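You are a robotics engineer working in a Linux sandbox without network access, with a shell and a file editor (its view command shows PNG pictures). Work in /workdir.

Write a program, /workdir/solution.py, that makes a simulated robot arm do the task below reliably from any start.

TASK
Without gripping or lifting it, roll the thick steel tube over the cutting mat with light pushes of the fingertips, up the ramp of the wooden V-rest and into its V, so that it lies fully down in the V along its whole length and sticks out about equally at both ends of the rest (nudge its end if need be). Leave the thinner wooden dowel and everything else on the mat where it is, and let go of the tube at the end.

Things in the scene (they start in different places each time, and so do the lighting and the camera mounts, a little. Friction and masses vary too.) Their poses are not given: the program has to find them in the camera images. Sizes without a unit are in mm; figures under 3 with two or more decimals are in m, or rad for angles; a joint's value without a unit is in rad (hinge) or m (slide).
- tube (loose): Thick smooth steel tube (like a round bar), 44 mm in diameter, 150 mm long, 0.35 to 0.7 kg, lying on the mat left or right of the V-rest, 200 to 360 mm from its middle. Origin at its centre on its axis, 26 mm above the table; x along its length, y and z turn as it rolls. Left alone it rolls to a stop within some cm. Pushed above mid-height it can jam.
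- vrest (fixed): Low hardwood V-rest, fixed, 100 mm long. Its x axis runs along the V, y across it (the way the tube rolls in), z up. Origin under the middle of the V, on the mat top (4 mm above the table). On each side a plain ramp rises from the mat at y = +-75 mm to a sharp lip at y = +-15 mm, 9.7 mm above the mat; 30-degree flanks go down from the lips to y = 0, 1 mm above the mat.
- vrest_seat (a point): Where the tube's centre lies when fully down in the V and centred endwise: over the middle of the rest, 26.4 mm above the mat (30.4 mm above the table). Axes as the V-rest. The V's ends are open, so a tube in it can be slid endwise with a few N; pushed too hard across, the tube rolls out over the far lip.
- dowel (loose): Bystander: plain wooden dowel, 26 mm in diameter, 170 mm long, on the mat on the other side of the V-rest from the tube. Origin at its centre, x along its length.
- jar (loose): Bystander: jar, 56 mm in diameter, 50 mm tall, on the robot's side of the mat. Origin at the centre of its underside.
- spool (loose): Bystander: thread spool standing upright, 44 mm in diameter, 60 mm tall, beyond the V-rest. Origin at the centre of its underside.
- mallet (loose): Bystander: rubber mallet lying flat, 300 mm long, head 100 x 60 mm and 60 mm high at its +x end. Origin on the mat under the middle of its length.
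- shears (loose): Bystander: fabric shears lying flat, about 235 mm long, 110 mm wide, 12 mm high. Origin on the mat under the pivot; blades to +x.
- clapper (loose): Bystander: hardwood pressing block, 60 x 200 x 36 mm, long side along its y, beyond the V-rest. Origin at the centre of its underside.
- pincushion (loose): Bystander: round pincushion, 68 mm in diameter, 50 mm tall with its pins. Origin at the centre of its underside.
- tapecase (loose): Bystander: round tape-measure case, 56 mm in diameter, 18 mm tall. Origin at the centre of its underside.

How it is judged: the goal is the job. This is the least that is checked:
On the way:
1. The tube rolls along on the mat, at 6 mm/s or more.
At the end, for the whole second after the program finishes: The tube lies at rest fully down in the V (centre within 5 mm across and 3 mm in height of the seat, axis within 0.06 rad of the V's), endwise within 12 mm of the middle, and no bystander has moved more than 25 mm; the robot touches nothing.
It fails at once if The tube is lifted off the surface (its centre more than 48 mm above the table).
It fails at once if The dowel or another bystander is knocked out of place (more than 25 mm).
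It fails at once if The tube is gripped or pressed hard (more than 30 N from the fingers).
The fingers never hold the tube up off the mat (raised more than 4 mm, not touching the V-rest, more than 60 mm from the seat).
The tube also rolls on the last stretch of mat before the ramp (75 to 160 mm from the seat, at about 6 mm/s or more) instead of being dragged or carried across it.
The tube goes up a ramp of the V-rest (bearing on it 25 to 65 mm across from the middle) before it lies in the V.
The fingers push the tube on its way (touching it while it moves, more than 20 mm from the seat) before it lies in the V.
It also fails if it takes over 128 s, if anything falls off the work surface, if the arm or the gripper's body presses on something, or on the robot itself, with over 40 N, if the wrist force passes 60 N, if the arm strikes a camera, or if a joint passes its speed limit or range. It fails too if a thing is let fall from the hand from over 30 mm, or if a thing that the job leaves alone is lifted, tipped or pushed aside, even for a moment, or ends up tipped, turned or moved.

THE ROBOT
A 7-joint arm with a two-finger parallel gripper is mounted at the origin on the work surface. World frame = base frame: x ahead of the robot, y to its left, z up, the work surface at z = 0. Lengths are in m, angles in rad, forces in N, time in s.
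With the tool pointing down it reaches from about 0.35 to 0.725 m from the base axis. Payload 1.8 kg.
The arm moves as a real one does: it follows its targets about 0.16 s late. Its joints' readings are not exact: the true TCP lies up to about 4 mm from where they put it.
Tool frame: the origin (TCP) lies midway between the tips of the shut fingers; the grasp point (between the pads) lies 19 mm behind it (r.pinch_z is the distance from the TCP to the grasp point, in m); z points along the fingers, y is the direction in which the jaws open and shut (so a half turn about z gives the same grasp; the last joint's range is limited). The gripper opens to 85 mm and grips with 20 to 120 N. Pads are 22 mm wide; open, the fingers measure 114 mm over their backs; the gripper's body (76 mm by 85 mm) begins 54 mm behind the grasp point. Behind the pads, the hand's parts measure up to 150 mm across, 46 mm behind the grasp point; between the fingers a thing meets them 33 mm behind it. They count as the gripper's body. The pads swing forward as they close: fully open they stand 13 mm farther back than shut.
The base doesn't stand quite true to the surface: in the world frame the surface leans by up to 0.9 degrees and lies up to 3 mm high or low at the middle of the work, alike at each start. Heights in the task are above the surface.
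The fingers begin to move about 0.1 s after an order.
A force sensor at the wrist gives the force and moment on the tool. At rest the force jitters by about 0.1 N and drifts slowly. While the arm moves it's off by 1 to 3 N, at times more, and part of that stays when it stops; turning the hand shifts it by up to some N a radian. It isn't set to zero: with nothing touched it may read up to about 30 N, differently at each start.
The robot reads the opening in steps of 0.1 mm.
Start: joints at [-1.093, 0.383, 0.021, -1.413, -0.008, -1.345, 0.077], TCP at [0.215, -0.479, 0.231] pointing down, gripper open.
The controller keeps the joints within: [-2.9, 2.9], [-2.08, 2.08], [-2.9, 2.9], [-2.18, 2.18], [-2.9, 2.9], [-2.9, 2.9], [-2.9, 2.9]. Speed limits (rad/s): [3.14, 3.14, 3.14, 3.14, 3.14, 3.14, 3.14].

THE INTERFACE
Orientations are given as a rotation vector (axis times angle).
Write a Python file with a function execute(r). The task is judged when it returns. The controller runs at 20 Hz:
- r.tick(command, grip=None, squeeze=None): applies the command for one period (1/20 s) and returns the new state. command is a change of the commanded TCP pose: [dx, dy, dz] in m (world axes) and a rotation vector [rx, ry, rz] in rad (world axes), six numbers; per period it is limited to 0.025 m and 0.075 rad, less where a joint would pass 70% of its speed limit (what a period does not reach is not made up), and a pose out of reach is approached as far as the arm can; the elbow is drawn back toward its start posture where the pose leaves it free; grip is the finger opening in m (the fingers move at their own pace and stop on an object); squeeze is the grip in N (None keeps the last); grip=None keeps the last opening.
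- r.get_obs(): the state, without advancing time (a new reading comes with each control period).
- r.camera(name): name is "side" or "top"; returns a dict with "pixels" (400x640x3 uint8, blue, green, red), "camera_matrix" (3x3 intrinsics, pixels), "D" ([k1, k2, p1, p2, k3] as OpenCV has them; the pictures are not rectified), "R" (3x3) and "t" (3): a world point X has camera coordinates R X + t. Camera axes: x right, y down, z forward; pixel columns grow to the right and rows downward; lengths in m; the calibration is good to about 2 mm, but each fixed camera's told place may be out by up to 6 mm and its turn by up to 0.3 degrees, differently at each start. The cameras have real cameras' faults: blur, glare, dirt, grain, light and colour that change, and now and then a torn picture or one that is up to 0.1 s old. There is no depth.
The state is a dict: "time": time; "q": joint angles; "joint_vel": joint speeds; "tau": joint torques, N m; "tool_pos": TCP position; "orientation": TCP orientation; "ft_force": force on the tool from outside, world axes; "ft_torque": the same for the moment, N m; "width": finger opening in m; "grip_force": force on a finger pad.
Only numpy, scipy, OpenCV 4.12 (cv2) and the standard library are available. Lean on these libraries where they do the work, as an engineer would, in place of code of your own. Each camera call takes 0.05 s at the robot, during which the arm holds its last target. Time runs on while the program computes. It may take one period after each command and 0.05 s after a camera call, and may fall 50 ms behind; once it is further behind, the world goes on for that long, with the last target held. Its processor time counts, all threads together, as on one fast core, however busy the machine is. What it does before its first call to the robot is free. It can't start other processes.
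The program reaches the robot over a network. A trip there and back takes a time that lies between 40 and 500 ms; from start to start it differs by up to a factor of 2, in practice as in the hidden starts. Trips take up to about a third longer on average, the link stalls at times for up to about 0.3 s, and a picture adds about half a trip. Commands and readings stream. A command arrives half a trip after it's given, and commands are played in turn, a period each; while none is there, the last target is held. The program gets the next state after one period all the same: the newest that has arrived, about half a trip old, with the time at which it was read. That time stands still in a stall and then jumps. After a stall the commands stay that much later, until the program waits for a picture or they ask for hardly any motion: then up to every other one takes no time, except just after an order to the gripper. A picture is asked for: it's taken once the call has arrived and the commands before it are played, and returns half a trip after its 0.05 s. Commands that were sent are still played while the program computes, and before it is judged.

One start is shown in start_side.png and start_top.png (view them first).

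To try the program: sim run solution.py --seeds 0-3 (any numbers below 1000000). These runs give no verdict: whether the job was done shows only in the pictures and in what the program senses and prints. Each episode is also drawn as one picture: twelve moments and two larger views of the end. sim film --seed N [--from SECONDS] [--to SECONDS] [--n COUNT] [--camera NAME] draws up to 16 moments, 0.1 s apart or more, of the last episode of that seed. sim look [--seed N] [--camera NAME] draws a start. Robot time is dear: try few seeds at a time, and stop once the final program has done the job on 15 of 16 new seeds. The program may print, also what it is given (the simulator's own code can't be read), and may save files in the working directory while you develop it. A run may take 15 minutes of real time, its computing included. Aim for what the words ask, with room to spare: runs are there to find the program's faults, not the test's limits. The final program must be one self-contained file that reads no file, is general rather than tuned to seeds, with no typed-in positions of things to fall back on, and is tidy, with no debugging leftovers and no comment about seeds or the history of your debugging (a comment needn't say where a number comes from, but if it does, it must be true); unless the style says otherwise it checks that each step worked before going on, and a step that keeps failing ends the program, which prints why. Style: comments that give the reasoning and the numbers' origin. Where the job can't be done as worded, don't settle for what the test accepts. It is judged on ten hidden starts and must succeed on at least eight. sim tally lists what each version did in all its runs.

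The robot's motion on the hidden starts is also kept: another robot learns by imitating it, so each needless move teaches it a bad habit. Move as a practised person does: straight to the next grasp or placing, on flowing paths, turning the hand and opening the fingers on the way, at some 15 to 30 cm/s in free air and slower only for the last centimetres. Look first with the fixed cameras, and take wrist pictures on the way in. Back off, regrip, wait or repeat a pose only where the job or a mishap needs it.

View /workdir/start_side.png

View /workdir/start_top.png

```bash
cd /workdir; ls -la; sim --help; sim run --help; sim look --help; sim film --help; nproc; python3 -V
```

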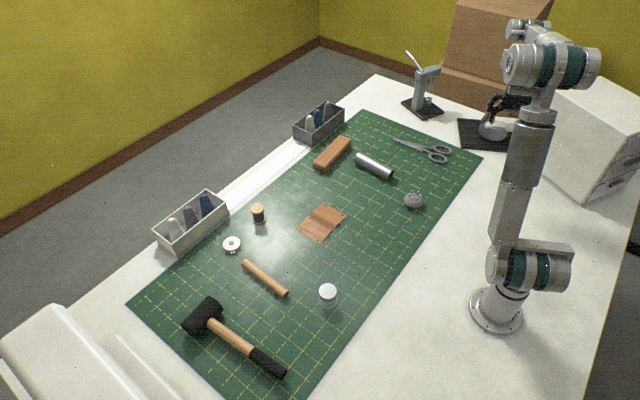

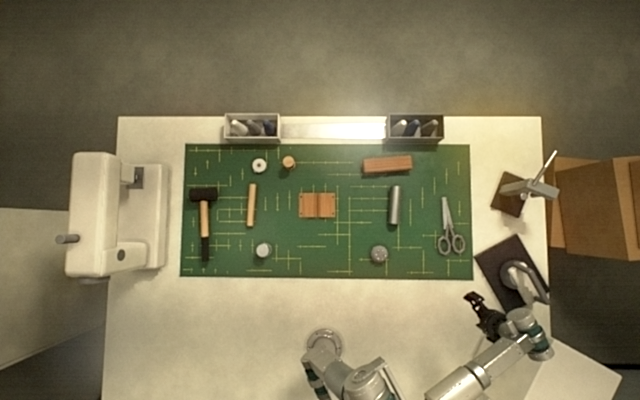

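```text
total 744
drwxr-xr-x  3 agent agent   4096 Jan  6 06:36 .
drwxr-xr-x 23 root  root    4096 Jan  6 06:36 ..
drwxr-xr-x  2 agent agent   4096 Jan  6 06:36 pics
-rw-r--r--  1 agent agent 441325 Jan  1  1970 start_side.png
-rw-r--r--  1 agent agent 306201 Jan  1  1970 start_top.png
usage: sim [-h] {run,look,film,tally} ...

positional arguments:
  {run,look,film,tally}

options:
  -h, --help            show this help message and exit
usage: sim run [-h] [--seeds SEEDS] [--film] program

positional arguments:
  program

options:
  -h, --help     show this help message and exit
  --seeds SEEDS
  --film
usage: sim look [-h] [--seed SEED] [--camera CAMERA]

options:
  -h, --help       show this help message and exit
  --seed SEED
  --camera CAMERA
usage: sim film [-h] [--seed SEED] [--from START] [--to STOP] [--n N]
                [--camera CAMERA]

options:
  -h, --help       show this help message and exit
  --seed SEED
  --from START
  --to STOP
  --n N
  --camera CAMERA
4
Python 3.13.15
```

```bash
cd /workdir; for s in 0 1 2; do sim look --seed $s --camera top; done; sim look --seed 3; ls pics; python3 -c "import matplotlib; print('mpl')"; python3 -c "import mujoco"; pip list 2>/dev/null
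```

```text
picture: /workdir/pics/look_1.png
picture: /workdir/pics/look_2.png
picture: /workdir/pics/look_3.png
picture: /workdir/pics/look_4.png
look_1.png
look_2.png
look_3.png
look_4.png
Traceback (most recent call last):
  File "<string>", line 1, in <module>
    import matplotlib; print('mpl')
    ^^^^^^^^^^^^^^^^^
ModuleNotFoundError: No module named 'matplotlib'
```

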